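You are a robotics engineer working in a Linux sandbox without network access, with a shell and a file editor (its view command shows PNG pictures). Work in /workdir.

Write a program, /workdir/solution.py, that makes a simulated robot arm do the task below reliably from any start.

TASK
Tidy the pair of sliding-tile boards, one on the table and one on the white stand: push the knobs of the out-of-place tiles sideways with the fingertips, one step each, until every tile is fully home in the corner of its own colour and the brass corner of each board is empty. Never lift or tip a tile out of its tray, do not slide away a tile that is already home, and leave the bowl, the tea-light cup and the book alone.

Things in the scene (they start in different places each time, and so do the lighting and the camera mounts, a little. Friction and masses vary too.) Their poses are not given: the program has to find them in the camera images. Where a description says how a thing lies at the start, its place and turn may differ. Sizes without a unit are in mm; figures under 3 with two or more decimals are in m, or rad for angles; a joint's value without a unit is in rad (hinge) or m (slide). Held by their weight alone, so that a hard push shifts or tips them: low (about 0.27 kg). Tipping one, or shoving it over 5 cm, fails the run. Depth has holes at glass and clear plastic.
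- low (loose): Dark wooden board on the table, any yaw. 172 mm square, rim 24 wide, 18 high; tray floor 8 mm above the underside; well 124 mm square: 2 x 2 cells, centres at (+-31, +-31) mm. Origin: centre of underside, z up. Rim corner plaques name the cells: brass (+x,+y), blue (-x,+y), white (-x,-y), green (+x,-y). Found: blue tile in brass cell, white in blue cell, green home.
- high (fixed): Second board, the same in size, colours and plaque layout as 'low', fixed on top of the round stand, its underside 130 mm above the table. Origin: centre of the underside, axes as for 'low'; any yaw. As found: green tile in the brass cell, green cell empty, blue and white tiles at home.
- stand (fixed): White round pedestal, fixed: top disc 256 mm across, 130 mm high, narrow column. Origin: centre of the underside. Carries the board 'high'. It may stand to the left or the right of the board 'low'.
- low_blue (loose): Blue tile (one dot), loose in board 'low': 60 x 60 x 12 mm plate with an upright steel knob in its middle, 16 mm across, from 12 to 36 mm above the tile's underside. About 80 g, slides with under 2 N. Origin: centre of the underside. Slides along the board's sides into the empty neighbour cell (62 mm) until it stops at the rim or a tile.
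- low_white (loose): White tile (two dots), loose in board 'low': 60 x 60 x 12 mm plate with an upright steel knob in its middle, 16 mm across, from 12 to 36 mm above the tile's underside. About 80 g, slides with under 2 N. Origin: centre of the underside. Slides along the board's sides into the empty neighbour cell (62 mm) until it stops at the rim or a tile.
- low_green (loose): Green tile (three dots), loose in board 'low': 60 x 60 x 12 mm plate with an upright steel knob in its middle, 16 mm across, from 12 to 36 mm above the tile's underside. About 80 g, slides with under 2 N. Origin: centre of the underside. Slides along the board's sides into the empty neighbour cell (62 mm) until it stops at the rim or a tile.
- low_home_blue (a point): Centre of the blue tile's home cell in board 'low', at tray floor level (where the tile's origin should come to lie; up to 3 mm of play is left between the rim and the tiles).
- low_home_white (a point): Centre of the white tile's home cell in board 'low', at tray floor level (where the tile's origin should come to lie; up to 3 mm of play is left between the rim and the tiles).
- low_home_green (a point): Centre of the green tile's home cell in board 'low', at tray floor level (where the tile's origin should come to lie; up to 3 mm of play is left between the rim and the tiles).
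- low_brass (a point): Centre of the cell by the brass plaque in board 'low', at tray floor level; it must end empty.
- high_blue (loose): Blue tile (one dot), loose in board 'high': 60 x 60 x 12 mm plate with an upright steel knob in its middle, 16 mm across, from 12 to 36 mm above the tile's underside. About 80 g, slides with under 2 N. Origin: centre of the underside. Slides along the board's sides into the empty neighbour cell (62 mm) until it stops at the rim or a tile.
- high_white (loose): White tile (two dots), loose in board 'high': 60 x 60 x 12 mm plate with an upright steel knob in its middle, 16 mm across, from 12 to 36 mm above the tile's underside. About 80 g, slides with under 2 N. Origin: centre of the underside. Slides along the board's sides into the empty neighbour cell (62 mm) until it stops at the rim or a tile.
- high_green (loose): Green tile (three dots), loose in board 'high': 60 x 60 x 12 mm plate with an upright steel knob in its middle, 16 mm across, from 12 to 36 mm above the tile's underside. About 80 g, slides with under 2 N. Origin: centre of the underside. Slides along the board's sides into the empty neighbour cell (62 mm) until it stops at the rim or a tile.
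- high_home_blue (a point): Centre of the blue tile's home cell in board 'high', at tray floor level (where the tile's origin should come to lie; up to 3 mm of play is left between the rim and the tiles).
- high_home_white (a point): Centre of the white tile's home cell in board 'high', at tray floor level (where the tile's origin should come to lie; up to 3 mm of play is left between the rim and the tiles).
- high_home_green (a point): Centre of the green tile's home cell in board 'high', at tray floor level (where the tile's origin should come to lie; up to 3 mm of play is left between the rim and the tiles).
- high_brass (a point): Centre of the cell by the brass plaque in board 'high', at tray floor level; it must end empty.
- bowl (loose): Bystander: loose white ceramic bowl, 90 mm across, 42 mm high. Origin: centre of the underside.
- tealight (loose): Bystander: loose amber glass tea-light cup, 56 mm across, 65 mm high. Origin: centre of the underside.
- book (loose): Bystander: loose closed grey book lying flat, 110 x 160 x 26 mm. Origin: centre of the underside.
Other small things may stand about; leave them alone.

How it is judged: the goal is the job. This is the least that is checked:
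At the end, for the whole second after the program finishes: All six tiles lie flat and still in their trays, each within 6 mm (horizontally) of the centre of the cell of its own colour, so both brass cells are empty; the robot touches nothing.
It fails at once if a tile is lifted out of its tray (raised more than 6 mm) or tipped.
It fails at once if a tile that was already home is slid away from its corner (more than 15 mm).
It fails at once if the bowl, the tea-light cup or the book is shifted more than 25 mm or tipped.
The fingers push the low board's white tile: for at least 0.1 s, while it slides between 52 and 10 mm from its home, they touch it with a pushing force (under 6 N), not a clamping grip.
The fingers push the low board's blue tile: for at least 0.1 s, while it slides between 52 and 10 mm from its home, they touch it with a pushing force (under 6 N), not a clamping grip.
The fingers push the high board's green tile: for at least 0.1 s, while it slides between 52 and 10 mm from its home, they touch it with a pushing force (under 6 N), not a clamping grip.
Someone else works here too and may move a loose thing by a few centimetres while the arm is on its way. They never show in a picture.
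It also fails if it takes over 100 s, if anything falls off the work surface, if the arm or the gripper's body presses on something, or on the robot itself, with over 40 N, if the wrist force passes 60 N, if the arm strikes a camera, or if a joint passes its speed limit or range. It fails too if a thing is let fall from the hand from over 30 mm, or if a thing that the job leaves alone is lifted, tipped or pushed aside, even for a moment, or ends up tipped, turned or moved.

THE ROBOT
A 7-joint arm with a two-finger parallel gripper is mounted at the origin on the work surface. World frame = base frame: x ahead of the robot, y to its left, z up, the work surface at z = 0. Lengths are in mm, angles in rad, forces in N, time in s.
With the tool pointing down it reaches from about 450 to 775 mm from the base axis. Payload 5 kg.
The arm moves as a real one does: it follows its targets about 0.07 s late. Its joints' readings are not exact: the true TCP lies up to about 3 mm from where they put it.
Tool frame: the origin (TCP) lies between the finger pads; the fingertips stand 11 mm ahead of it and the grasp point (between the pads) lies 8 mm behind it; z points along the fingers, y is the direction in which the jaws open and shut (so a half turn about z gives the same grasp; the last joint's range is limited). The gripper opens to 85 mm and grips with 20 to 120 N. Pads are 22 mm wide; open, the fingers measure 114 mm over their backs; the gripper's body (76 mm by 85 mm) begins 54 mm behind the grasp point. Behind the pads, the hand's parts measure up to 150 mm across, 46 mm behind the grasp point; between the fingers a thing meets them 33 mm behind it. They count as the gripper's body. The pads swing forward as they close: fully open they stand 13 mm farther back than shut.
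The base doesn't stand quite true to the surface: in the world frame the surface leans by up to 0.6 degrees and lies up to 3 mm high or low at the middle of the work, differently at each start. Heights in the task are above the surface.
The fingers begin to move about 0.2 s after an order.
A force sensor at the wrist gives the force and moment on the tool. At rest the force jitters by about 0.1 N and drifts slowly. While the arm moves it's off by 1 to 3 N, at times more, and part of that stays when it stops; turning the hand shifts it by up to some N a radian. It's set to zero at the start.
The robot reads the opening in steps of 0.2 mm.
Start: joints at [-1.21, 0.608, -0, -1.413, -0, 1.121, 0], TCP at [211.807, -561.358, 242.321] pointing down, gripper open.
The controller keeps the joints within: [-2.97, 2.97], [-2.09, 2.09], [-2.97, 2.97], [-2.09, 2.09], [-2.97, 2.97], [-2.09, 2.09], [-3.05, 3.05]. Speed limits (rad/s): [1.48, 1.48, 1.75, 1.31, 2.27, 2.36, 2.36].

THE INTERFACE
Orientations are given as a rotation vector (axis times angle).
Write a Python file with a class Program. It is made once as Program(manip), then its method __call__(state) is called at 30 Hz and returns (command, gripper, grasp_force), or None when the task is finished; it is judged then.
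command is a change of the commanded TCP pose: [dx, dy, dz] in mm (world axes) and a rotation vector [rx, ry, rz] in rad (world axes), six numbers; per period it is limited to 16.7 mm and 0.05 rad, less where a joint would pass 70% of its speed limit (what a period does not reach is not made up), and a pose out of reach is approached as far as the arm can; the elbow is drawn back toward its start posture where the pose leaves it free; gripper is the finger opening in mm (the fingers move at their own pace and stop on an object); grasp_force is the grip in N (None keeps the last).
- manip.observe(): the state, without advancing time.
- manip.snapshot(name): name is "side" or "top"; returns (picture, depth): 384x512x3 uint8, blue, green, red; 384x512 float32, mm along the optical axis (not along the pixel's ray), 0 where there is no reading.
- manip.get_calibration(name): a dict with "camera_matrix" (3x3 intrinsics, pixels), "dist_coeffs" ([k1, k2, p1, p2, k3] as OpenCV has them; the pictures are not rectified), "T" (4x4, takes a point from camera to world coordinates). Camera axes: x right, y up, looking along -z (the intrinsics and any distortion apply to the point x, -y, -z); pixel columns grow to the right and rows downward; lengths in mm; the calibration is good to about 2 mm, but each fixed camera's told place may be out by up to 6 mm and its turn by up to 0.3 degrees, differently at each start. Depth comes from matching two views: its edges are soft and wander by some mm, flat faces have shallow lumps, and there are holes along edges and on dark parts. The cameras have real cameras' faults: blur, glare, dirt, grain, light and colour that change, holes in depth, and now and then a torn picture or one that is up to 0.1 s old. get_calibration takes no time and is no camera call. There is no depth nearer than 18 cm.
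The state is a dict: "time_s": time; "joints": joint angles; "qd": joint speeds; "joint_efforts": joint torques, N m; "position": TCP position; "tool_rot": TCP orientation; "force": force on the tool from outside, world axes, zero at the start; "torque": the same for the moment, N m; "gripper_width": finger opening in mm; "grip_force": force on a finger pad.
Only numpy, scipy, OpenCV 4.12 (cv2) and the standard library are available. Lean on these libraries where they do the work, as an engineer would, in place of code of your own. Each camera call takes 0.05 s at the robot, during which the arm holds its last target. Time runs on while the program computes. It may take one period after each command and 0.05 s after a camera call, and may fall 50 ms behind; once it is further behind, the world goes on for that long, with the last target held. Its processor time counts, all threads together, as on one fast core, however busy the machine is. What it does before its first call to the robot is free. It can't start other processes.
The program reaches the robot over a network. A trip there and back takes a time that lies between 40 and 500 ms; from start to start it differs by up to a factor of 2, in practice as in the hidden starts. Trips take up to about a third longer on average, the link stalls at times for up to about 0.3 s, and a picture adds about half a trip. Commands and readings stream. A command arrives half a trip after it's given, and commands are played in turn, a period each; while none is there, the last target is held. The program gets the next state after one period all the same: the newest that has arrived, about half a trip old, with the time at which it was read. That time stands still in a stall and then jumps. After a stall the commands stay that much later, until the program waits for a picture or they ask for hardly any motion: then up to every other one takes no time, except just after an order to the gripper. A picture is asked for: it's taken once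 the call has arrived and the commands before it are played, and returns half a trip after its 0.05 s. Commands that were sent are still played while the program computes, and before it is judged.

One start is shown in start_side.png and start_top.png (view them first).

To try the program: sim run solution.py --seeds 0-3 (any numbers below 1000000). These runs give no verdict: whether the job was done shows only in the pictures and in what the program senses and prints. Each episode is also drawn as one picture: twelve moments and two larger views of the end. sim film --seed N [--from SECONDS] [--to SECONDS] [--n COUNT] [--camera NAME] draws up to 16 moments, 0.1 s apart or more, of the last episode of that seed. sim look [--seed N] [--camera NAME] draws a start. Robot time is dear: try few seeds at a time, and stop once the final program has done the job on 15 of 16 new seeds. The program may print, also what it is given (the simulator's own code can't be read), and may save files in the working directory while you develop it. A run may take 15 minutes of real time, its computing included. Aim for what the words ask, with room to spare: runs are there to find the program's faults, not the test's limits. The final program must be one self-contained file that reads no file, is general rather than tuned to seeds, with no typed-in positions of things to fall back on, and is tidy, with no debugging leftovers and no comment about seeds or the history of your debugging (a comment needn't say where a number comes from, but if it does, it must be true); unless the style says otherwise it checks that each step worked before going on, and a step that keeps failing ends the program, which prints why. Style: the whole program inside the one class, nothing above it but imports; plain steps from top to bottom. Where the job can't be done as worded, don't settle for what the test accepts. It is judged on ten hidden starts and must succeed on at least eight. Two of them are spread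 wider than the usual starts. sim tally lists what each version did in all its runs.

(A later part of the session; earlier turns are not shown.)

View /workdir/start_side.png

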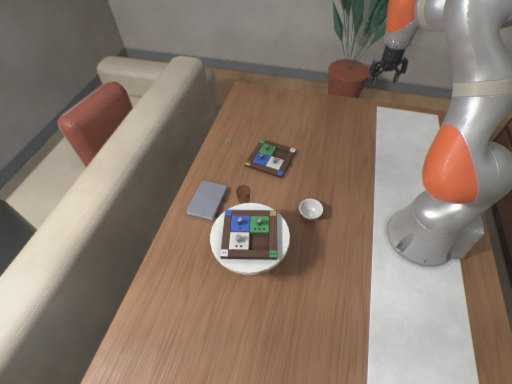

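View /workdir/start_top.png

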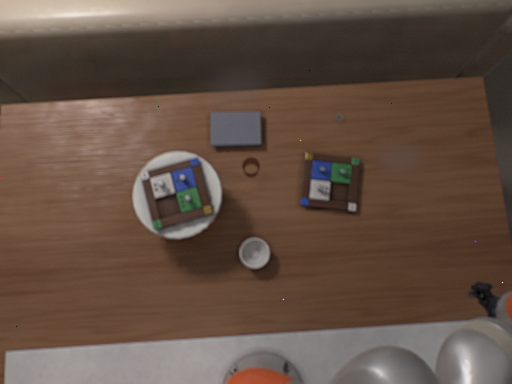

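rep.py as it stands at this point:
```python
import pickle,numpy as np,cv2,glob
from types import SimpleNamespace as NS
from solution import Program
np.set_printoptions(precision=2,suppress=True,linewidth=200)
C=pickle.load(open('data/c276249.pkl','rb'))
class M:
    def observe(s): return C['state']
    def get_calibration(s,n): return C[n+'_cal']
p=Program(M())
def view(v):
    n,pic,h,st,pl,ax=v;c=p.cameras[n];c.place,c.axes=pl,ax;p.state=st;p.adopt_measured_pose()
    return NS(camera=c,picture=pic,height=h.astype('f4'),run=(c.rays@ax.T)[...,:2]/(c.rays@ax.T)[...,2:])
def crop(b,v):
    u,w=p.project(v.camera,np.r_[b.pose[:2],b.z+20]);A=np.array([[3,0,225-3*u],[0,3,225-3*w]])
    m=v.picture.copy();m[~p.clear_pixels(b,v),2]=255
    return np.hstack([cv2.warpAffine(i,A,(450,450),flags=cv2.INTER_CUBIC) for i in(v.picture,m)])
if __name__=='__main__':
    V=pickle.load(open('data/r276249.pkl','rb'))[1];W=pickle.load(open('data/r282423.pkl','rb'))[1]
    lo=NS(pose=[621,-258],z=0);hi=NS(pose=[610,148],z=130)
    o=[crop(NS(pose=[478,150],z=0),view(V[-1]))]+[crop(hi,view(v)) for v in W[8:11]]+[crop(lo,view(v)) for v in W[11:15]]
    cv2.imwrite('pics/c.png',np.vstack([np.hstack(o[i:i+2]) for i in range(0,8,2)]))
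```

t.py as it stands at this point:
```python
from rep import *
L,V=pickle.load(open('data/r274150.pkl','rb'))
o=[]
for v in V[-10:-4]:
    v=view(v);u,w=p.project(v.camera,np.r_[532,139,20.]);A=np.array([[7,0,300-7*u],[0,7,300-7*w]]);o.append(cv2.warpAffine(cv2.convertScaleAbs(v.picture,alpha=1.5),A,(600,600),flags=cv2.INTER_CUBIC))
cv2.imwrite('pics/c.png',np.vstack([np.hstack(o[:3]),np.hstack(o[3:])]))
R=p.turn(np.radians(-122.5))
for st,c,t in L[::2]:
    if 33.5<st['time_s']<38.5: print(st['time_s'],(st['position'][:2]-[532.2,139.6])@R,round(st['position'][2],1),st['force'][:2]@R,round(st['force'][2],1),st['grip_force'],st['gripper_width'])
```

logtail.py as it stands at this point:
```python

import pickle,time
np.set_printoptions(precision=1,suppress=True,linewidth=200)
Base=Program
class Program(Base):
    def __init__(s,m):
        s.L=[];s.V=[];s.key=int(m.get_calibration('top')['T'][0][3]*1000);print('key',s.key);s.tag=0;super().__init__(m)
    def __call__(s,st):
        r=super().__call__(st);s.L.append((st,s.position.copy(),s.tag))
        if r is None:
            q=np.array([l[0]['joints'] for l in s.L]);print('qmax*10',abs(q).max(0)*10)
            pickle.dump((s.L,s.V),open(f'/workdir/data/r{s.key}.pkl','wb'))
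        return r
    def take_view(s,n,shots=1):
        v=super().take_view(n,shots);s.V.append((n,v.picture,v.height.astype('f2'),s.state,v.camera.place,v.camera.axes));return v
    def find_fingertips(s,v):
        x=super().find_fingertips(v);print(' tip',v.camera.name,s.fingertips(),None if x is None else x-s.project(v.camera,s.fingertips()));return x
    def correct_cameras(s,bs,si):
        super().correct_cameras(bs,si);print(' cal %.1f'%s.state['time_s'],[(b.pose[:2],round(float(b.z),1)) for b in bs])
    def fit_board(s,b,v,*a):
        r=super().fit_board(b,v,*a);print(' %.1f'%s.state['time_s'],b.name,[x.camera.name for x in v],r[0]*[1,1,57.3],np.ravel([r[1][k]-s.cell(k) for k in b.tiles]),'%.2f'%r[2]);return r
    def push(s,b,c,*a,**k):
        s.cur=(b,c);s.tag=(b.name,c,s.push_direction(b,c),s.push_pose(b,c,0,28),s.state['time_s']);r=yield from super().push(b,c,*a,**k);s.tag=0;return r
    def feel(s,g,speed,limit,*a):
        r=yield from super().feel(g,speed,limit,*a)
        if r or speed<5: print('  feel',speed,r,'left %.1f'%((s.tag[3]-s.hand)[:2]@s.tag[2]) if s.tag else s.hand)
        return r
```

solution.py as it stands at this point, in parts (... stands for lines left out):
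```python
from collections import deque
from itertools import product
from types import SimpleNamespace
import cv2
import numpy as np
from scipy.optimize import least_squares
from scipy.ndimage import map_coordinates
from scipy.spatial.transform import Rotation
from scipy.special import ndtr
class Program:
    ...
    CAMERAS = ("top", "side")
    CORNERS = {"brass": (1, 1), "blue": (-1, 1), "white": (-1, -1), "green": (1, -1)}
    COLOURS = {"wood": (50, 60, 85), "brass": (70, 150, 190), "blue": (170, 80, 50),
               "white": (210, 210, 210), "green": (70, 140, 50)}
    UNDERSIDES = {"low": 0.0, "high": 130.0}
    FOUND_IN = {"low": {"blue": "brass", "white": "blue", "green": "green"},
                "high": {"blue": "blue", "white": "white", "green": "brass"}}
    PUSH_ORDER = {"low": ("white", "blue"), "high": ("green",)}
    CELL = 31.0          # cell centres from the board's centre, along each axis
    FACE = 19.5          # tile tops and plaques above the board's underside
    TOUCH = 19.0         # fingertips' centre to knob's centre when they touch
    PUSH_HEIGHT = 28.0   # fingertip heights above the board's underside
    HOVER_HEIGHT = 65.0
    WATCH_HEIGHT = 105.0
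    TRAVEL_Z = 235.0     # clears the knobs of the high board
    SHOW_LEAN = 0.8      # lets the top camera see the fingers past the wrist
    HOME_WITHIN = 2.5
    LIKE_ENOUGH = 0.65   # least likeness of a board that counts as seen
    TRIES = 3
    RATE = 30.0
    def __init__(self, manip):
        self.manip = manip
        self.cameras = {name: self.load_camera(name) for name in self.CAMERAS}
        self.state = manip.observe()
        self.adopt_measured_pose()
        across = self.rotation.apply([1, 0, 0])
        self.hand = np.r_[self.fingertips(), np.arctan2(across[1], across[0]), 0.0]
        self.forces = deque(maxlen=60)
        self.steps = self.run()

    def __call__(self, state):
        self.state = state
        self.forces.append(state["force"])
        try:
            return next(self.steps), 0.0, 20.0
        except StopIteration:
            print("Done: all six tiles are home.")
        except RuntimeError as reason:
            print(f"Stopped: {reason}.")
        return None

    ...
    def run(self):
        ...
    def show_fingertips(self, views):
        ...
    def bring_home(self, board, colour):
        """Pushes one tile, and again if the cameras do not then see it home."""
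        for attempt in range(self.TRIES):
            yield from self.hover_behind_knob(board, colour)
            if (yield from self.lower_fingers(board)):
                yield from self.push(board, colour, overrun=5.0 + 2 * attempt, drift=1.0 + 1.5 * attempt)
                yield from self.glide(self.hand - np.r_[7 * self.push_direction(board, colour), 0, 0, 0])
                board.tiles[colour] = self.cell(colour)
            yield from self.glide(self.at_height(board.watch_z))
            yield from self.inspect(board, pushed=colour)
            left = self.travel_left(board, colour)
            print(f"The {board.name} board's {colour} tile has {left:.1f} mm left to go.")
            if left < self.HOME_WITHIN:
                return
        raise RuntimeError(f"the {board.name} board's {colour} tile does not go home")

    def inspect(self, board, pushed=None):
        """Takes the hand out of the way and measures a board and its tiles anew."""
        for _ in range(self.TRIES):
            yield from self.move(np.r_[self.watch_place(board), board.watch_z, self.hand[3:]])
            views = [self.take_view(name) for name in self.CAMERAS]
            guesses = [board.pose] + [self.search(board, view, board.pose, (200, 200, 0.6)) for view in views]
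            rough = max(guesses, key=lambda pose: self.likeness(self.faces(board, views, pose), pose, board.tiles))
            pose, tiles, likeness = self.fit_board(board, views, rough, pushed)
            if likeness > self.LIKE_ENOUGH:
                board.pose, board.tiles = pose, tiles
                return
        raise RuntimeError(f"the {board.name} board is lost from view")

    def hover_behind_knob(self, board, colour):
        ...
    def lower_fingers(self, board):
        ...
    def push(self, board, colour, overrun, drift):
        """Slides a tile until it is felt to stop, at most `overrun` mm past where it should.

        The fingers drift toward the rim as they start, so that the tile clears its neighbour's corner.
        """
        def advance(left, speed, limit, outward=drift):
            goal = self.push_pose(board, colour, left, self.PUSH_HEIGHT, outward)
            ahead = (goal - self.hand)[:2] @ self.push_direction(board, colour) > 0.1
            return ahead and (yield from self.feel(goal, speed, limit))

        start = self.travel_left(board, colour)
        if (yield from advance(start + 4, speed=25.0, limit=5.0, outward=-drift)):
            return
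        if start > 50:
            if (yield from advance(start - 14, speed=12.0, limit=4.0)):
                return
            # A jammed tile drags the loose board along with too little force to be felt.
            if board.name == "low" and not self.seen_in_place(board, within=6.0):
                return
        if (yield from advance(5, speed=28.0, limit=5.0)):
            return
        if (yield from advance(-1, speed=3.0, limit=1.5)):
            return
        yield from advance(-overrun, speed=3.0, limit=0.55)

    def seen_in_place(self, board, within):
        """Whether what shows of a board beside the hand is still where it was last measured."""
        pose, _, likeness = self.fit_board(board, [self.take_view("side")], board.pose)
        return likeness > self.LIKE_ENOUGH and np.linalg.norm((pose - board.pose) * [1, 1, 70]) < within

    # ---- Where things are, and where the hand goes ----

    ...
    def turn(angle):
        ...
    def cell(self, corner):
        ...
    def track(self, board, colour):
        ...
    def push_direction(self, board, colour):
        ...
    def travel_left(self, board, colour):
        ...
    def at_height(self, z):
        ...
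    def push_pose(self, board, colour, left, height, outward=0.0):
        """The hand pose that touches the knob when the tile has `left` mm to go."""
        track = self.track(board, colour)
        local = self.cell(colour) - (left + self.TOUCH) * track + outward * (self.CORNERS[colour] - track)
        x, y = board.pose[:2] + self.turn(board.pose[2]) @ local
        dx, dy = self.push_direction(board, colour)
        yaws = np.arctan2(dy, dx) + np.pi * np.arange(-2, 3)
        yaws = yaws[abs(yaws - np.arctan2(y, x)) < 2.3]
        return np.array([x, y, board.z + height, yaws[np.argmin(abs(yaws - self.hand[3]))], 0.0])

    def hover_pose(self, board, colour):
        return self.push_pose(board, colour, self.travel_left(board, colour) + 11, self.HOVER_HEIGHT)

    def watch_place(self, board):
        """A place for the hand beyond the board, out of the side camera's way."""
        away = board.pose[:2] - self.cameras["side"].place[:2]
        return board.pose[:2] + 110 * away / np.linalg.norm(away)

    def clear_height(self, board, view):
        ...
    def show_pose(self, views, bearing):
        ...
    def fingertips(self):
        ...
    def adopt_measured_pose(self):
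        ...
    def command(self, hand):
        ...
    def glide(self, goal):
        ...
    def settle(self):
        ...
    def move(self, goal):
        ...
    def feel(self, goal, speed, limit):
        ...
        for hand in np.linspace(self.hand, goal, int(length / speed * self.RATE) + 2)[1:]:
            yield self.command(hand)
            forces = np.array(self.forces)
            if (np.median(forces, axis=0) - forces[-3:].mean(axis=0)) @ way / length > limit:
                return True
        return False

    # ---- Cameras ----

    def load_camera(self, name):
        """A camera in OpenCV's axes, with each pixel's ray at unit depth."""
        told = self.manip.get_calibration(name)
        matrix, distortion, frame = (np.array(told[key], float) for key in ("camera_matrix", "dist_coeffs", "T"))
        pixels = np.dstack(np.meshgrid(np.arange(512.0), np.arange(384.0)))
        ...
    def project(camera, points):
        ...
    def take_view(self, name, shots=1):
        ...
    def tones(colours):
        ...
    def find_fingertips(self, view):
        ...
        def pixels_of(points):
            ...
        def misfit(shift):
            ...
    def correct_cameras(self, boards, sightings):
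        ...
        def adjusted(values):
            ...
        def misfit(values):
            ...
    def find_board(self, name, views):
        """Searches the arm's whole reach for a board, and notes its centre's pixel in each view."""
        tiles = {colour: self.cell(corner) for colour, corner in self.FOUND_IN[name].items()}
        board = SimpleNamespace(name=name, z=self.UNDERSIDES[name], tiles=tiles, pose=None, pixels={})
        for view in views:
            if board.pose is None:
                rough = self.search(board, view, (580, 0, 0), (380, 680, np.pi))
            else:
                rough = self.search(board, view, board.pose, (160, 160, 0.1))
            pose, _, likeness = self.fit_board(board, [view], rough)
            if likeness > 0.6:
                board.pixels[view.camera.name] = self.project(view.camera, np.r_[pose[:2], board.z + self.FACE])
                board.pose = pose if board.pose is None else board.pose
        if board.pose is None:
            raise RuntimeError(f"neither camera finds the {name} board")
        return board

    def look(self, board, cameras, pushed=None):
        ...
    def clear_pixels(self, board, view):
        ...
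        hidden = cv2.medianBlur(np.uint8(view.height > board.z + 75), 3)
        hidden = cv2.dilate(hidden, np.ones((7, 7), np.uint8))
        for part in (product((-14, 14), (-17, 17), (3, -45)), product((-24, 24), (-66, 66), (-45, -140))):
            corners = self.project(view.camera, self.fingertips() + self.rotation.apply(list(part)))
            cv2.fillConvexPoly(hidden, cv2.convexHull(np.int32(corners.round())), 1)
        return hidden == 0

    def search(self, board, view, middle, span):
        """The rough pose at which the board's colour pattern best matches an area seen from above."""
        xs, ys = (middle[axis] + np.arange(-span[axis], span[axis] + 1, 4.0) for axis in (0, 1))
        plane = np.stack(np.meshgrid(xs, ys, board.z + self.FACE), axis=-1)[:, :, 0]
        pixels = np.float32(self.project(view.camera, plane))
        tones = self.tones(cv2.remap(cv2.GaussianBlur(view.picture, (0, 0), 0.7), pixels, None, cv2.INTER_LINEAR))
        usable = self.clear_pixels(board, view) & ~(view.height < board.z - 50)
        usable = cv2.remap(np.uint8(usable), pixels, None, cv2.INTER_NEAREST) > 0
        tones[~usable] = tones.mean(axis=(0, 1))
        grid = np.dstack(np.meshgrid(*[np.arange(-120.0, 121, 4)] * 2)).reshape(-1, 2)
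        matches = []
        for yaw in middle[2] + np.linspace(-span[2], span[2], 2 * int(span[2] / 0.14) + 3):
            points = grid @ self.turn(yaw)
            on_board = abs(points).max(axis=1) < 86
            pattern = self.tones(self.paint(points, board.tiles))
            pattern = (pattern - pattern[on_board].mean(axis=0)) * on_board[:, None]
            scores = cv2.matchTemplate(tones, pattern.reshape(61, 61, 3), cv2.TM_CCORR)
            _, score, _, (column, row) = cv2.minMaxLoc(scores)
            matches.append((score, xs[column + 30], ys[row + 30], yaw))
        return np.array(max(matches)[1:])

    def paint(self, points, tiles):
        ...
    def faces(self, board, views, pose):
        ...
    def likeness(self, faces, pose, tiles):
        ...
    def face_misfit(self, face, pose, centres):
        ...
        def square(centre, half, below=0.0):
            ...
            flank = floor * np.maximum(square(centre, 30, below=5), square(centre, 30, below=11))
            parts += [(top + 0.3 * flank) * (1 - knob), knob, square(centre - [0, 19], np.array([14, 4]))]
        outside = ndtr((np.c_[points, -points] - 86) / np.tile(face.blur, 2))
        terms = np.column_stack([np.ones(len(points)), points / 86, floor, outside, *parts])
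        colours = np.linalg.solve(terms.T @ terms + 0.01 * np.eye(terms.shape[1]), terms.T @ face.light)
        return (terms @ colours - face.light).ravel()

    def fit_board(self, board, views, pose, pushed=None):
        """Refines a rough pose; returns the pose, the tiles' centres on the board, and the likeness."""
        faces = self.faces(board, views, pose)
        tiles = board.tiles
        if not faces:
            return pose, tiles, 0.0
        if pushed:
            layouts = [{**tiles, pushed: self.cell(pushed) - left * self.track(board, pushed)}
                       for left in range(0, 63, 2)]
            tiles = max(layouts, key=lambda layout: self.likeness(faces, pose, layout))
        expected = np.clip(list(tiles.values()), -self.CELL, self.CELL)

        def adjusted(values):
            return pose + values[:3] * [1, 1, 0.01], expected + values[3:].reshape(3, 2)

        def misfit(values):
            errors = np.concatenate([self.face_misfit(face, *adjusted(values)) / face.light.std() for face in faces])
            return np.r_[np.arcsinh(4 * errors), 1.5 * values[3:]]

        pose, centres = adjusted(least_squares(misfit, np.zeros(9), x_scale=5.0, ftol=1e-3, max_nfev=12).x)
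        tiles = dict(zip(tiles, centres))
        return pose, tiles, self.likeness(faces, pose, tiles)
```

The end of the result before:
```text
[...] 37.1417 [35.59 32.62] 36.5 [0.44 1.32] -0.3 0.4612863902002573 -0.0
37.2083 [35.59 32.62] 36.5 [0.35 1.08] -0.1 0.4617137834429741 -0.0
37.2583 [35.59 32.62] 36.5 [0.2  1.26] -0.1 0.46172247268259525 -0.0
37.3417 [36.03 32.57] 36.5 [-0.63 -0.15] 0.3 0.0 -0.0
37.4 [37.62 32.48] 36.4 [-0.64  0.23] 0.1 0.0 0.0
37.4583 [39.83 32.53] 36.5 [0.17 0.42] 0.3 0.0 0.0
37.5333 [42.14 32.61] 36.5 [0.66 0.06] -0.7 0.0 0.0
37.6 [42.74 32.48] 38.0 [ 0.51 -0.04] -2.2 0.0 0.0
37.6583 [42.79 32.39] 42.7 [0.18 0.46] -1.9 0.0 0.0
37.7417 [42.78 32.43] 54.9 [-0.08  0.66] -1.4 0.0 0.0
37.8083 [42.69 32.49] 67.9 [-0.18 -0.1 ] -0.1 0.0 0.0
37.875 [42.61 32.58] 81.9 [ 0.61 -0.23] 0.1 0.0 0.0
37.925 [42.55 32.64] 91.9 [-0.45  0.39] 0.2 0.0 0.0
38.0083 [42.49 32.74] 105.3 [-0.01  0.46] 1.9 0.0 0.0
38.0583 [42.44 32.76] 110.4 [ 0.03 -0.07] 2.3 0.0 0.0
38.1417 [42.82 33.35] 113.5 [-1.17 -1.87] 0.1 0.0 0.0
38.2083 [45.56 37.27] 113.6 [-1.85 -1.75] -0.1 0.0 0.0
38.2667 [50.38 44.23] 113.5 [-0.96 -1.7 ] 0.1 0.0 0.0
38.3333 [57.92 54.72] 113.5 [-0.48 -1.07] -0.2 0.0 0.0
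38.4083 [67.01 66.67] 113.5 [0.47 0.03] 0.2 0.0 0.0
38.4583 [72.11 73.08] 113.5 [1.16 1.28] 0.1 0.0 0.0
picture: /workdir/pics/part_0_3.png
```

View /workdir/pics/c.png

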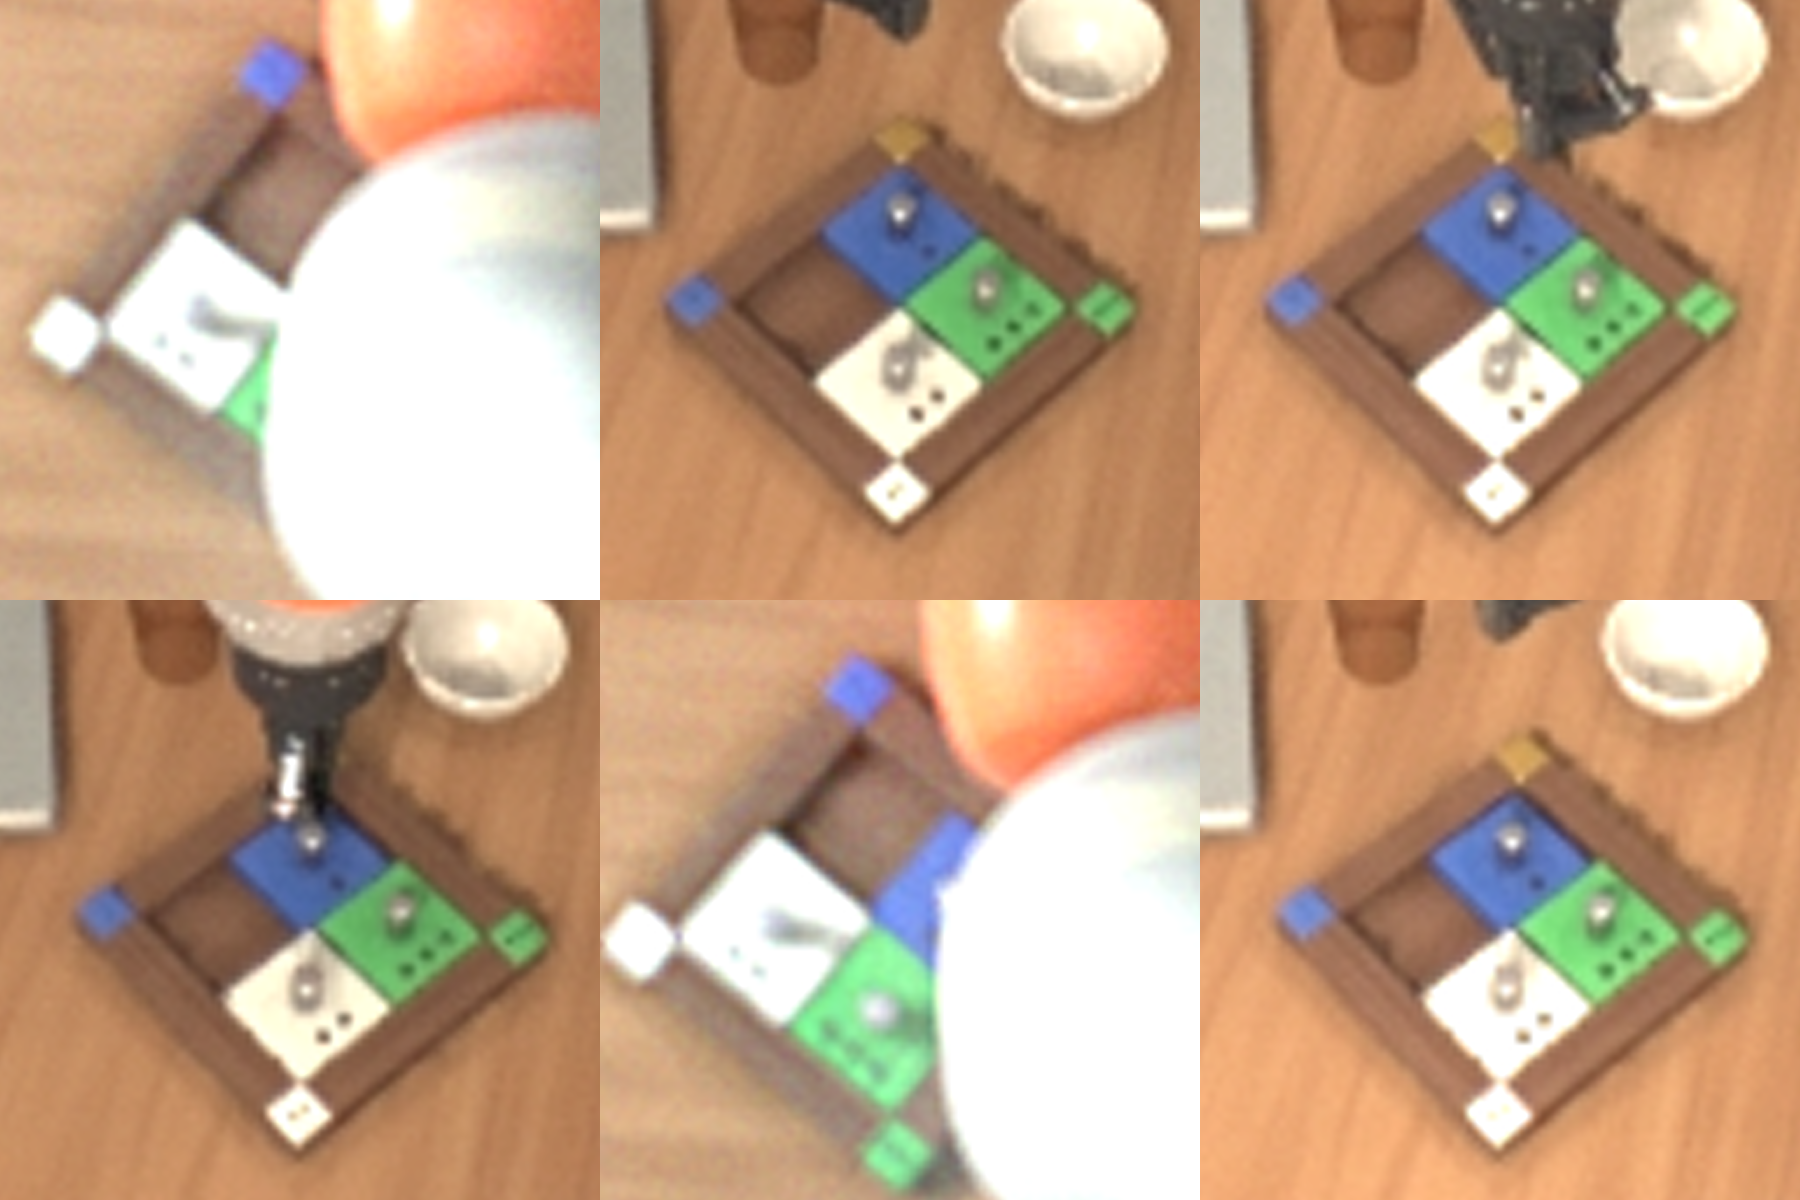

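```bash
cd /workdir; cat > g.py <<'E'
import pickle,sys,glob,os,numpy as np
np.set_printoptions(precision=2,suppress=True,linewidth=220)
for f in sorted(glob.glob('data/r*.pkl'),key=os.path.getmtime)[-int(sys.argv[1]):]:
    L,V=pickle.load(open(f,'rb'));G={}
    for st,p,t in L:
        if t: G.setdefault(t[4],[]).append((st,t))
    for g in G.values():
        t=g[0][1];x=np.array([(s['position'][:2]-t[3][:2])@t[2] for s,_ in g]);gf=np.array([s['grip_force'] for s,_ in g])
        print(f[5:12],t[0],t[1],np.interp([-66,-64,-62,-60,-58,-55,-50,-40,-30,-20,-10,-4,-2,0],np.maximum.accumulate(x),gf))
E
python3 g.py 5; python3 -c "
import cv2
a=cv2.imread('pics/film_10_0.png')[740:820,870:960];b=cv2.imread('pics/film_14_3.png');print(b.shape);cv2.imwrite('pics/c.png',cv2.resize(cv2.convertScaleAbs(a,alpha=2),None,fx=10,fy=10,interpolation=cv2.INTER_CUBIC))"
```

View /workdir/pics/c.png

View /workdir/pics/part_0_3.png

```text
r282423 high green [0.   0.   0.1  0.09 0.09 0.09 0.08 0.08 0.08 0.08 0.08 0.11 0.11 0.11]
r282423 low white [0.   0.   0.   0.12 0.11 0.11 0.1  0.1  0.09 0.09 0.09 0.09 0.09 0.09]
r282423 low blue [0.   0.   0.   0.   0.09 0.1  0.08 0.08 0.08 0.08 0.08 0.08 0.08 0.08]
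r274150 low white [0.   0.   0.09 0.08 0.07 0.07 0.09 0.08 0.07 0.07 0.07 0.09 0.09 0.08]
r274150 low blue [0.   0.   0.14 0.11 0.63 0.57 0.4  0.4  0.4  0.4  0.4  0.4  0.4  0.4 ]
r272379 high green [0.   0.   0.17 0.18 0.2  0.22 0.21 0.26 0.27 0.26 0.27 0.27 0.28 0.64]
r272379 low white [0.   0.   0.19 0.21 0.23 0.25 0.24 0.29 0.32 0.34 0.32 0.31 0.33 0.85]
r272379 low blue [0.   0.   0.16 0.16 0.16 0.17 0.17 0.24 0.27 0.27 0.27 0.27 0.27 0.26]
r275184 high green [0.   0.   0.   0.08 0.08 0.07 0.1  0.08 0.06 0.06 0.07 0.06 0.06 0.06]
r275184 low white [0.   0.   0.11 0.12 0.13 0.15 0.14 0.12 0.15 0.15 0.15 0.16 0.15 0.15]
r275184 low blue [0.   0.13 0.13 0.16 0.16 0.16 0.15 0.13 0.13 0.12 0.12 0.11 0.11 0.59]
r276249 low white [0.   0.   0.   0.09 0.11 0.12 0.09 0.11 0.12 0.12 0.12 0.13 0.13 0.13]
r276249 low blue [0.   0.   0.08 0.11 0.11 0.11 0.1  0.12 0.11 0.11 0.11 0.11 0.11 0.11]
r276249 high green [0.   0.   0.   0.09 0.08 0.08 0.12 0.09 0.08 0.08 0.08 0.08 0.08 0.08]
(1125, 1200, 3)
```

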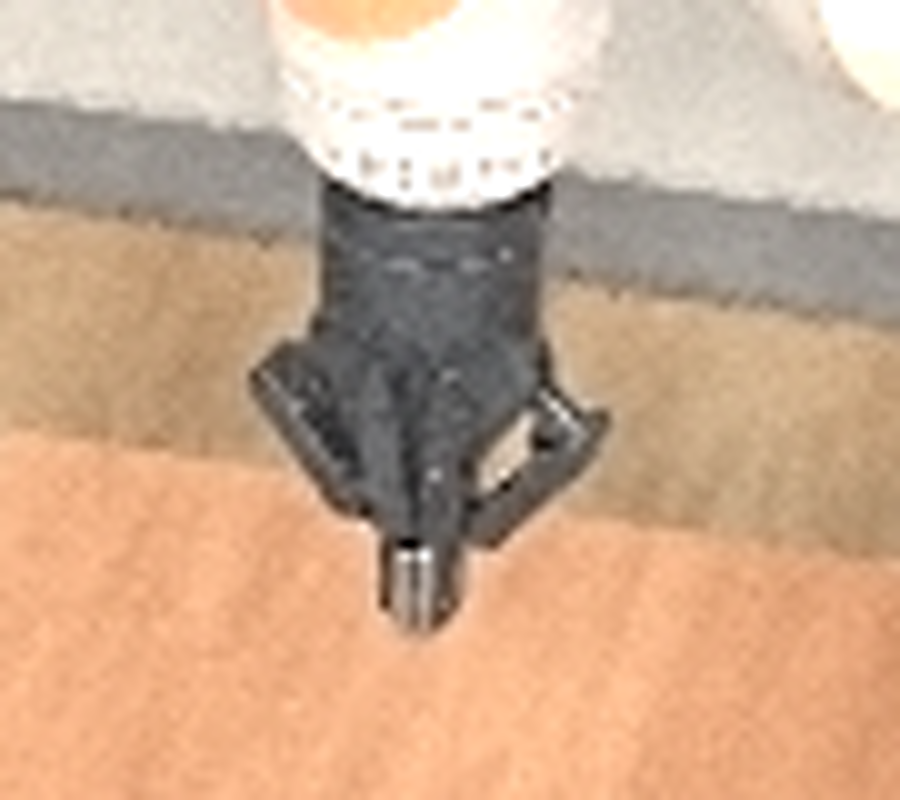

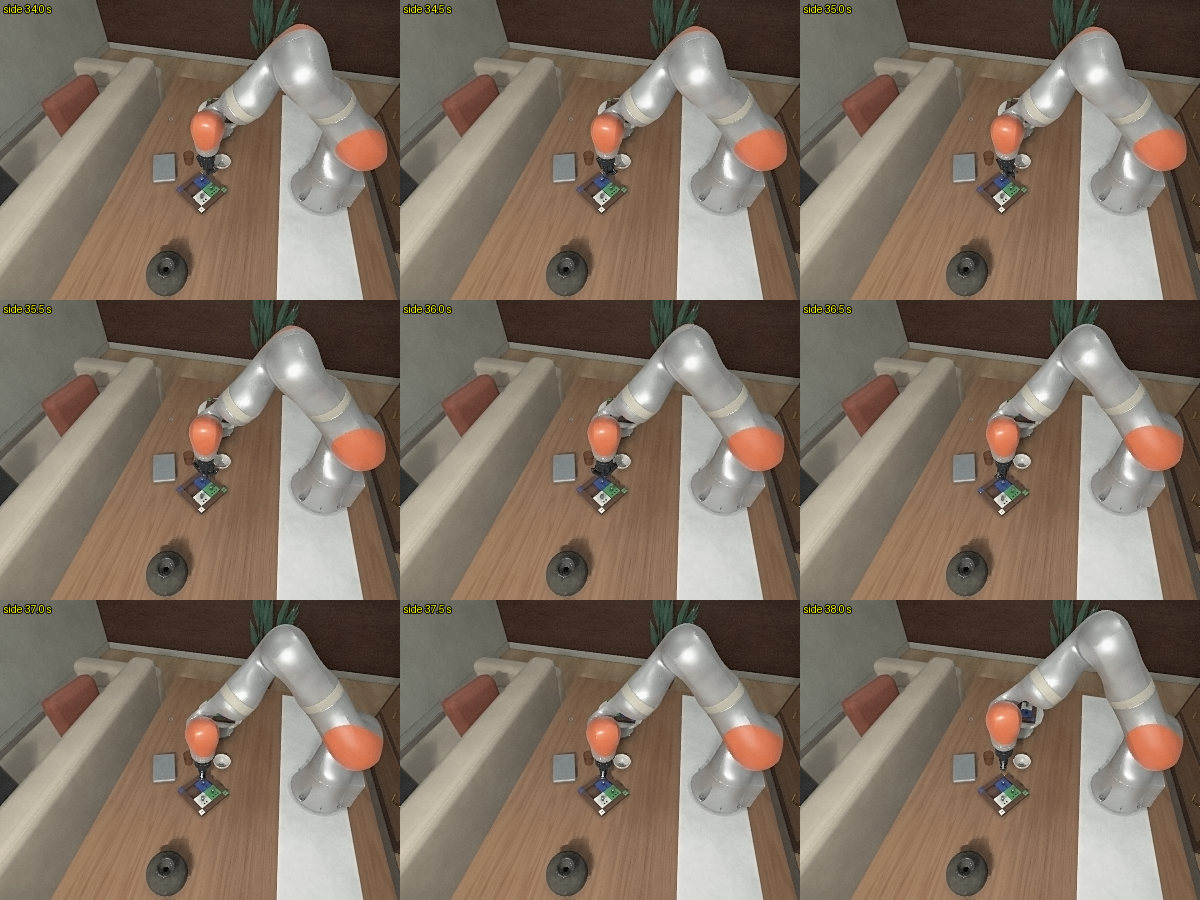

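```bash
cd /workdir; python3 - <<'E'
import pickle
L,V=pickle.load(open('data/r274150.pkl','rb'));print('q7',[round(float(s['joints'][6]),2) for s,_,_ in L[::8] if 34.5<s['time_s']<37.5])
s=open('solution.py').read()
def sub(a,b,new):
    global s
    i=s.index(a);j=s.index(b,i);s=s[:i]+new+s[j:]
def rep(a,b):
    global s
    assert a in s,a
    s=s.replace(a,b)
sub("            guesses = [board.pose]","            if likeness > self.LIKE",'''            pose, tiles, likeness = self.fit_board(board, views, board.pose, layouts)
            if likeness < 0.8 or np.linalg.norm((pose - board.pose)[:2]) > 5:
                guesses = [(self.search(board, view, layout, board.pose, (200, 200, 0.6)), layout)
                           for view in views for layout in layouts[::15]] + [(pose, tiles)]
                rough, _ = max(guesses, key=lambda guess: self.likeness(self.faces(board, views, guess[0]), *guess))
                pose, tiles, likeness = self.fit_board(board, views, rough, layouts)
''')
rep('''its tiles anew."""
''','''its tiles anew."""
        layouts = [board.tiles]
        if pushed:
            layouts = [{**board.tiles, pushed: self.cell(pushed) - left * self.track(board, pushed)}
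                       for left in range(0, 63, 2)]
''')
sub("    def fit_board","        expected = ",'''    def fit_board(self, board, views, pose, layouts):
        """Refines a rough pose and the likeliest tile layout; returns pose, tile centres and likeness."""
        faces = self.faces(board, views, pose)
        if not faces:
            return pose, board.tiles, 0.0
        tiles = max(layouts, key=lambda layout: self.likeness(faces, pose, layout))
''')
rep('[self.take_view("side")], board.pose)','[self.take_view("side")], board.pose, [board.tiles])')
rep("[view], rough)\n            if likeness > 0.6:","[view], rough, [tiles])\n            if likeness > self.LIKE_ENOUGH:")
rep("self.search(board, view, (580","self.search(board, view, tiles, (580");rep("self.search(board, view, board.pose, (160","self.search(board, view, tiles, board.pose, (160")
rep("def search(self, board, view, middle","def search(self, board, view, tiles, middle");rep("self.paint(points, board.tiles)","self.paint(points, tiles)")
rep("                board.tiles[colour] = self.cell(colour)\n","")
sub("        dx, dy = self.push_direction","    def watch_place",'''        return np.r_[x, y, board.z + height, self.hand[3:]]

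    def hover_pose(self, board, colour):
        """Above and behind the knob, the pads' edges facing it, by the shortest turn the wrist allows."""
        x, y, z = self.push_pose(board, colour, self.travel_left(board, colour) + 11, self.HOVER_HEIGHT)[:3]
        dx, dy = self.push_direction(board, colour)
        yaws = np.arctan2(dy, dx) + np.pi * np.arange(-2, 3)
        yaws = yaws[abs(yaws - np.arctan2(y, x)) < 2.2]
        return np.array([x, y, z, yaws[np.argmin(abs(yaws - self.hand[3]))], 0.0])

''')
sub("        if (yield from advance(-1,","\n    def seen_in","        yield from advance(-overrun, speed=3.0, limit=1.5, pad_limit=0.2)\n")
rep("def advance(left, speed, limit, outward=drift)","def advance(left, outward=drift, **manner)");rep("self.feel(goal, speed, limit))","self.feel(goal, **manner))")
sub("    def feel","    # ---- Cameras",'''    def feel(self, goal, speed, limit, pad_limit=np.inf):
        """Moves straight on; stops and returns True if the wrist's or the pads' force jumps by its limit."""
        way = (goal - self.hand)[:3]
        length = np.linalg.norm(way)
        for hand in np.linspace(self.hand, goal, int(length / speed * self.RATE) + 2)[1:]:
            yield self.command(hand)
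            wrist = np.array([state["force"] for state in self.recent])
            pads = [state["grip_force"] for state in self.recent if state["grip_force"] > 0.02]
            if (np.median(wrist, axis=0) - wrist[-3:].mean(axis=0)) @ way / length > limit:
                return True
            if pads and self.state["grip_force"] - np.median(pads) > pad_limit:
                return True
        return False

''')
rep("self.forces = deque","self.recent = deque");rep('self.forces.append(state["force"])','self.recent.append(state)')
open('solution.py','w').write(s)
E
cat > t.py <<'E'
from rep import *
import time
L,V=pickle.load(open('data/r274150.pkl','rb'))
b=NS(name='low',z=-2.5,watch_z=100,pose=np.array([532.3,139.2,np.radians(-122.2)]),tiles=dict(blue=p.cell('brass'),white=p.cell('white'),green=p.cell('green')))
p.move=lambda g:iter(());p.take_view=lambda n:view(V[-2] if n=='top' else V[-1])
T=b.tiles;P=b.pose
for d in[(0,0,0),(30,30,.3),(-50,0,-.3),(0,-40,.2),(20,60,0)]:
    b.tiles=T;b.pose=P+d;t=time.time();list(p.inspect(b,'blue'));print(b.pose,b.tiles,time.time()-t)
E
python3 t.py
sed -i 's/def feel(s,g,speed,limit,\*a)/def feel(s,g,speed,limit,**a)/; s/feel(g,speed,limit,\*a)/feel(g,speed,limit,**a)/' logtail.py
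cat solution.py logtail.py > dbg.py; sim run dbg.py --seeds 3,5,6,7 | grep -v ' tip .*\]$'; python3 g.py 4
```

```text
q7 [2.12, 2.13, 2.15, 2.01, 1.7, 1.39, 1.09, 0.74, 0.32]
[523.87 149.22  -2.18] {'blue': array([24.55, 28.89]), 'white': array([-32.13, -32.26]), 'green': array([ 31.  , -32.17])} 2.0755677223205566
[523.89 149.22  -2.18] {'blue': array([24.86, 28.81]), 'white': array([-32.14, -32.28]), 'green': array([ 31.11, -32.18])} 2.44287109375
[523.85 149.22  -2.18] {'blue': array([24.59, 28.83]), 'white': array([-32.15, -32.26]), 'green': array([ 31.11, -32.14])} 1.9884586334228516
[523.9  149.27  -2.18] {'blue': array([24.83, 28.93]), 'white': array([-32.09, -32.26]), 'green': array([ 31.13, -32.17])} 1.1924662590026855
[523.96 149.31  -2.18] {'blue': array([25.2 , 28.98]), 'white': array([-32.01, -32.28]), 'green': array([ 31.25, -32.18])} 2.076474905014038
seed 3: ran (62.04 s, 3.9 s of it while the program computed)
  peaks (forces smoothed over 0.04 s; joint_speed as a share of its limit): {'wrist_N': 3.61, 'joint_speed': 0.54}
  printed:
    key 274150
     2.1 low ['top'] [ 533.   132.2 -122.4] [61.7  0.6  0.3 61.7 -0.8  0.1] 0.92
     2.1 low ['side'] [ 532.4  137.7 -122.7] [62.4  0.9  0.3 62.  -1.   0.4] 0.91
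     2.1 high ['top'] [ 531.4 -311.     4.8] [ 0.2  1.2  1.  -1.1  1.2 61.8] 0.88
     2.1 high ['side'] [ 531.8 -305.9    4.8] [-0.7  0.5 -0.5 -1.3 -0.2 62.4] 0.88
     tip top [ 541.  -378.1  235. ] None
     cal 13.7 [(array([533.1, 138.8]), -2.7), (array([ 532.4, -305.1]), 127.5)]
     18.5 low ['top', 'side'] [ 532.9  138.8 -122.5] [62.2  0.7  0.4 61.9 -1.5  0.1] 0.88
     20.1 low ['side'] [ 532.9  139.2 -122.6] [62.4  0.9  0.1 61.9 -1.4  0.3] 0.90
     23.9 low ['side'] [ 532.1  139.6 -122.9] [62.3  1.4 -1.3 49.1 -1.3  1.3] 0.90
      feel 3.0 True left -1.1
     30.2 low ['top', 'side'] [ 532.6  139.3 -122.3] [61.4  0.6 -0.8 -1.2 -0.7 -0.1] 0.88
    The low board's white tile has -1.2 mm left to go.
     32.8 low ['side'] [ 532.5  139.7 -122.5] [61.4  0.9 -1.  -1.1 -0.2  0.4] 0.90
     36.7 low ['side'] [ 533.1  140.1 -122.2] [55.5  0.9 -0.7 -1.2  0.3 -0.1] 0.85
      feel 3.0 True left -1.3
     42.9 low ['top', 'side'] [ 533.1  139.7 -122.1] [-0.7  1.4 -0.6 -1.1  0.4 -0.1] 0.89
    The low board's blue tile has -0.7 mm left to go.
     47.3 high ['top', 'side'] [ 532.2 -305.     4.9] [ 0.   1.1  0.8 -1.7  1.3 61.8] 0.87
     49.3 high ['side'] [ 532.5 -304.9    4.5] [-0.9  1.3  0.5 -0.9 -0.1 62.9] 0.89
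      feel 3.0 False left -5.0
     60.0 high ['top', 'side'] [ 532.  -305.     4.7] [ 0.3  0.9  0.9 -1.9  2.  -0.2] 0.87
    The high board's green tile has -0.2 mm left to go.
    Done: all six tiles are home.
    qmax*10 [13.2 10.8  6.5 17.3  4.1 14.4 23.1]
seed 5: ran (62.57 s, 3.42 s of it while the program computed)
  peaks (forces smoothed over 0.04 s; joint_speed as a share of its limit): {'wrist_N': 9.88, 'joint_speed': 0.5}
  printed:
    key 275817
     2.9 low ['top'] [ 487.1  312.4 -163.8] [62.9  1.   0.1 61.4 -1.1 -0.2] 0.90
     2.9 low ['side'] [ 485.7  314.  -163.6] [62.   0.9 -0.3 61.2 -0.9  0.4] 0.90
     2.9 high ['top'] [ 438.8 -181.7 -100.9] [-1.  -0.4 -0.9  0.1 -1.4 63.3] 0.88
     2.9 high ['side'] [ 440.8 -174.8 -100.3] [ 0.4 -0.6 -0.6  0.2 -1.  62.8] 0.87
     cal 12.7 [(array([487.4, 315.1]), 0.6), (array([ 442.2, -180.3]), 126.2)]
     16.6 low ['top', 'side'] [ 487.4  315.2 -163.6] [62.3  1.1 -0.  61.3 -0.8  0.7] 0.90
     18.3 low ['side'] [ 487.1  315.1 -163.6] [62.1  0.8 -0.3 61.4 -0.9  0.3] 0.90
     22.5 low ['side'] [ 486.9  315.4 -163.5] [61.8  0.1 -2.2 48.1 -0.9  0.6] 0.90
      feel 3.0 True left -1.7
     29.4 low ['top', 'side'] [ 487.1  316.4 -163.3] [62.9  1.3 -0.9 -0.7 -0.8  0.7] 0.89
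    The low board's white tile has -0.7 mm left to go.
     32.6 low ['side'] [ 487.   316.2 -163.3] [62.8  1.1 -1.4 -1.  -0.9  0.7] 0.90
     36.9 low ['side'] [ 487.6  316.3 -163.1] [50.9  1.  -0.9 -1.  -0.3  0.7] 0.89
      feel 3.0 True left -1.9
     43.9 low ['top', 'side'] [ 488.3  316.3 -162.9] [-1.7  1.4 -1.  -0.9 -0.9  0.4] 0.89
    The low board's blue tile has -1.7 mm left to go.
     48.5 high ['top', 'side'] [ 442.4 -180.1 -100.6] [-0.9 -0.5 -0.7 -0.2 -0.4 63.2] 0.88
     50.1 high ['side'] [ 443.5 -179.6 -100.1] [ 0.1 -1.2 -0.5 -1.1 -0.8 61.8] 0.87
      feel 3.0 True left -1.1
     60.4 high ['top', 'side'] [ 442.3 -180.2 -100.6] [-1.1 -0.5 -0.9 -0.1  1.1 -0.5] 0.87
    The high board's green tile has -0.5 mm left to go.
    Done: all six tiles are home.
    qmax*10 [13.1  9.5  6.8 18.9  3.4 13.1 19.2]
seed 6: ran (66.83 s, 3.76 s of it while the program computed)
  peaks (forces smoothed over 0.04 s; joint_speed as a share of its limit): {'wrist_N': 13.82, 'joint_speed': 0.54}
  printed:
    key 313100
     3.2 low ['top'] [ 504.3 -231.2  -60.9] [63.7  0.5  0.8 62.   0.  -0.2] 0.88
     3.2 low ['side'] [ 505.2 -228.5  -61. ] [62.6  1.   0.9 62.6 -1.   0.3] 0.87
     3.2 high ['top'] [477.6 204.6 138.5] [ 0.2 -1.1  1.4 -1.1  2.4 60.3] 0.87
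     3.2 high ['side'] [479.8 208.5 138.1] [-1.   0.2  0.9 -0.6  1.2 62.1] 0.88
     cal 15.8 [(array([ 507.1, -228.1]), 1.2), (array([480.7, 207.6]), 129.7)]
     19.7 high ['top', 'side'] [480.8 207.6 138.2] [-0.7  0.6  1.1 -0.6  2.1 61.7] 0.84
     21.8 high ['side'] [481.2 207.8 138.3] [-0.6  0.1  1.2 -0.3  1.6 62.5] 0.88
      feel 3.0 True left -2.3
     32.5 high ['top', 'side'] [480.8 207.5 138.3] [ 0.4  0.4  0.3 -0.8  2.2 -2.5] 0.85
    The high board's green tile has -2.5 mm left to go.
     37.0 low ['top', 'side'] [ 507.1 -228.2  -61. ] [63.4  0.6  0.5 62.1 -0.9 -0.7] 0.85
     39.0 low ['side'] [ 506.5 -228.3  -60.9] [62.   0.1  0.7 62.5 -1.5  1. ] 0.83
     43.2 low ['side'] [ 506.4 -227.6  -60.5] [61.8 -0.1 -0.8 54.8 -1.5  1.5] 0.81
      feel 3.0 True left -2.9
     50.6 low ['top', 'side'] [ 506.2 -228.3  -60.6] [62.1  0.8 -0.9 -1.2  1.  -0.5] 0.85
    The low board's white tile has -1.2 mm left to go.
     53.7 low ['side'] [ 505.5 -227.8  -60.3] [61.   0.5 -0.7 -0.9  1.2 -0.5] 0.86
     57.9 low ['side'] [ 505.5 -227.2  -60. ] [57.9  0.2 -0.6 -1.   1.  -0.9] 0.79
      feel 3.0 True left 0.4
     64.1 low ['top', 'side'] [ 505.9 -227.3  -60.2] [-0.7  1.  -0.8 -1.5  1.7 -0.4] 0.85
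    The low board's blue tile has -0.7 mm left to go.
    Done: all six tiles are home.
    qmax*10 [12.3 10.8  6.7 19.3  3.9 14.3 18.8]
seed 7: ran (72.49 s, 3.35 s of it while the program computed)
  peaks (forces smoothed over 0.04 s; joint_speed as a share of its limit): {'wrist_N': 12.62, 'joint_speed': 0.56}
  printed:
    key 255898
     3.6 low ['top'] [572.8 305.  115.5] [62.   0.6 -0.7 62.9 -0.2 -1. ] 0.90
     3.6 low ['side'] [571.6 307.1 115.4] [61.5  1.1 -0.2 63.1  0.3 -0.1] 0.91
     3.6 high ['top'] [ 552.4 -158.6  172.8] [-0.3  0.2 -0.5  0.2  0.1 61. ] 0.89
     3.6 high ['side'] [ 551.6 -153.5  172.9] [-0.2 -0.2 -0.5  0.3  0.4 59.8] 0.86
     cal 17.4 [(array([572.3, 307.3]), 0.6), (array([ 552.5, -156.4]), 128.4)]
     22.6 low ['top', 'side'] [572.3 307.1 115.4] [61.5  1.  -0.  62.9  0.5 -0.2] 0.91
     24.5 low ['side'] [572.3 307.1 115.4] [61.6  1.  -0.3 63.5  0.5 -0.3] 0.91
     28.9 low ['side'] [572.6 307.4 115.4] [61.2  1.6 -1.2 50.3  0.3  0.2] 0.90
      feel 3.0 True left -1.6
     36.0 low ['top', 'side'] [573.1 308.  115.7] [61.3  0.9 -1.8 -0.8 -0.7 -0.2] 0.90
    The low board's white tile has -0.8 mm left to go.
     39.5 low ['side'] [573.4 307.7 115.8] [62.   0.4 -0.8 -0.4  0.2  0.1] 0.88
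     43.8 low ['side'] [573.7 307.5 115.8] [61.3  0.2 -0.8 -0.2  0.3  0.2] 0.86
      feel 3.0 True left -4.1
     51.6 low ['top', 'side'] [573.5 307.1 116.1] [-1.4  1.6 -2.  -0.7 -1.4 -0.2] 0.90
    The low board's blue tile has -1.4 mm left to go.
     57.9 high ['top', 'side'] [ 552.7 -156.5  173. ] [ 0.1  0.5 -0.3  0.1  0.9 60.5] 0.86
     59.9 high ['side'] [ 552.7 -155.8  173. ] [-0.1  0.3 -0.3  0.1  0.8 59.5] 0.86
      feel 3.0 True left -0.5
     70.4 high ['top', 'side'] [ 552.8 -156.6  173. ] [ 0.2  0.5 -0.4  0.1  1.1 -1.3] 0.87
    The high board's green tile has -1.3 mm left to go.
    Done: all six tiles are home.
    qmax*10 [15.1 10.2  6.9 18.2  5.  13.9 21.9]
seed 3 drawn, picture: /workdir/pics/film_18_3.png
seed 5 drawn, picture: /workdir/pics/film_18_5.png
seed 6 drawn, picture: /workdir/pics/film_18_6.png
seed 7 drawn, picture: /workdir/pics/film_18_7.png
4 run
r275817 low white [0.   0.   0.26 0.19 0.21 0.25 0.26 0.29 0.32 0.3  0.31 0.32 0.31 0.3 ]
r275817 low blue [0.   0.   0.15 0.15 0.19 0.17 0.12 0.21 0.25 0.26 0.25 0.25 0.26 0.25]
r275817 high green [0.   0.   0.11 0.11 0.12 0.12 0.16 0.11 0.13 0.14 0.16 0.17 0.18 0.17]
r274150 low white [0.   0.   0.07 0.08 0.07 0.07 0.09 0.08 0.08 0.08 0.07 0.09 0.08 0.08]
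r274150 low blue [0.   0.   0.1  0.13 0.14 0.14 0.11 0.15 0.16 0.16 0.17 0.16 0.16 0.16]
r274150 high green [0.   0.   0.   0.   0.   0.11 0.14 0.13 0.13 0.13 0.13 0.13 0.13 0.13]
r313100 high green [0.   0.   0.02 0.07 0.06 0.08 0.08 0.06 0.06 0.06 0.06 0.06 0.06 0.06]
r313100 low white [0.   0.   0.   0.09 0.1  0.11 0.04 0.08 0.11 0.11 0.1  0.11 0.11 0.11]
r313100 low blue [0.   0.1  0.11 0.11 0.1  0.1  0.1  0.09 0.11 0.11 0.11 0.11 0.16 0.18]
r255898 low white [0.   0.   0.12 0.13 0.14 0.14 0.1  0.14 0.15 0.15 0.14 0.14 0.15 0.15]
r255898 low blue [0.   0.   0.   0.15 0.11 0.1  0.04 0.11 0.12 0.12 0.12 0.12 0.12 0.12]
r255898 high green [0.   0.03 0.11 0.12 0.13 0.12 0.12 0.13 0.13 0.13 0.13 0.13 0.13 0.13]
```

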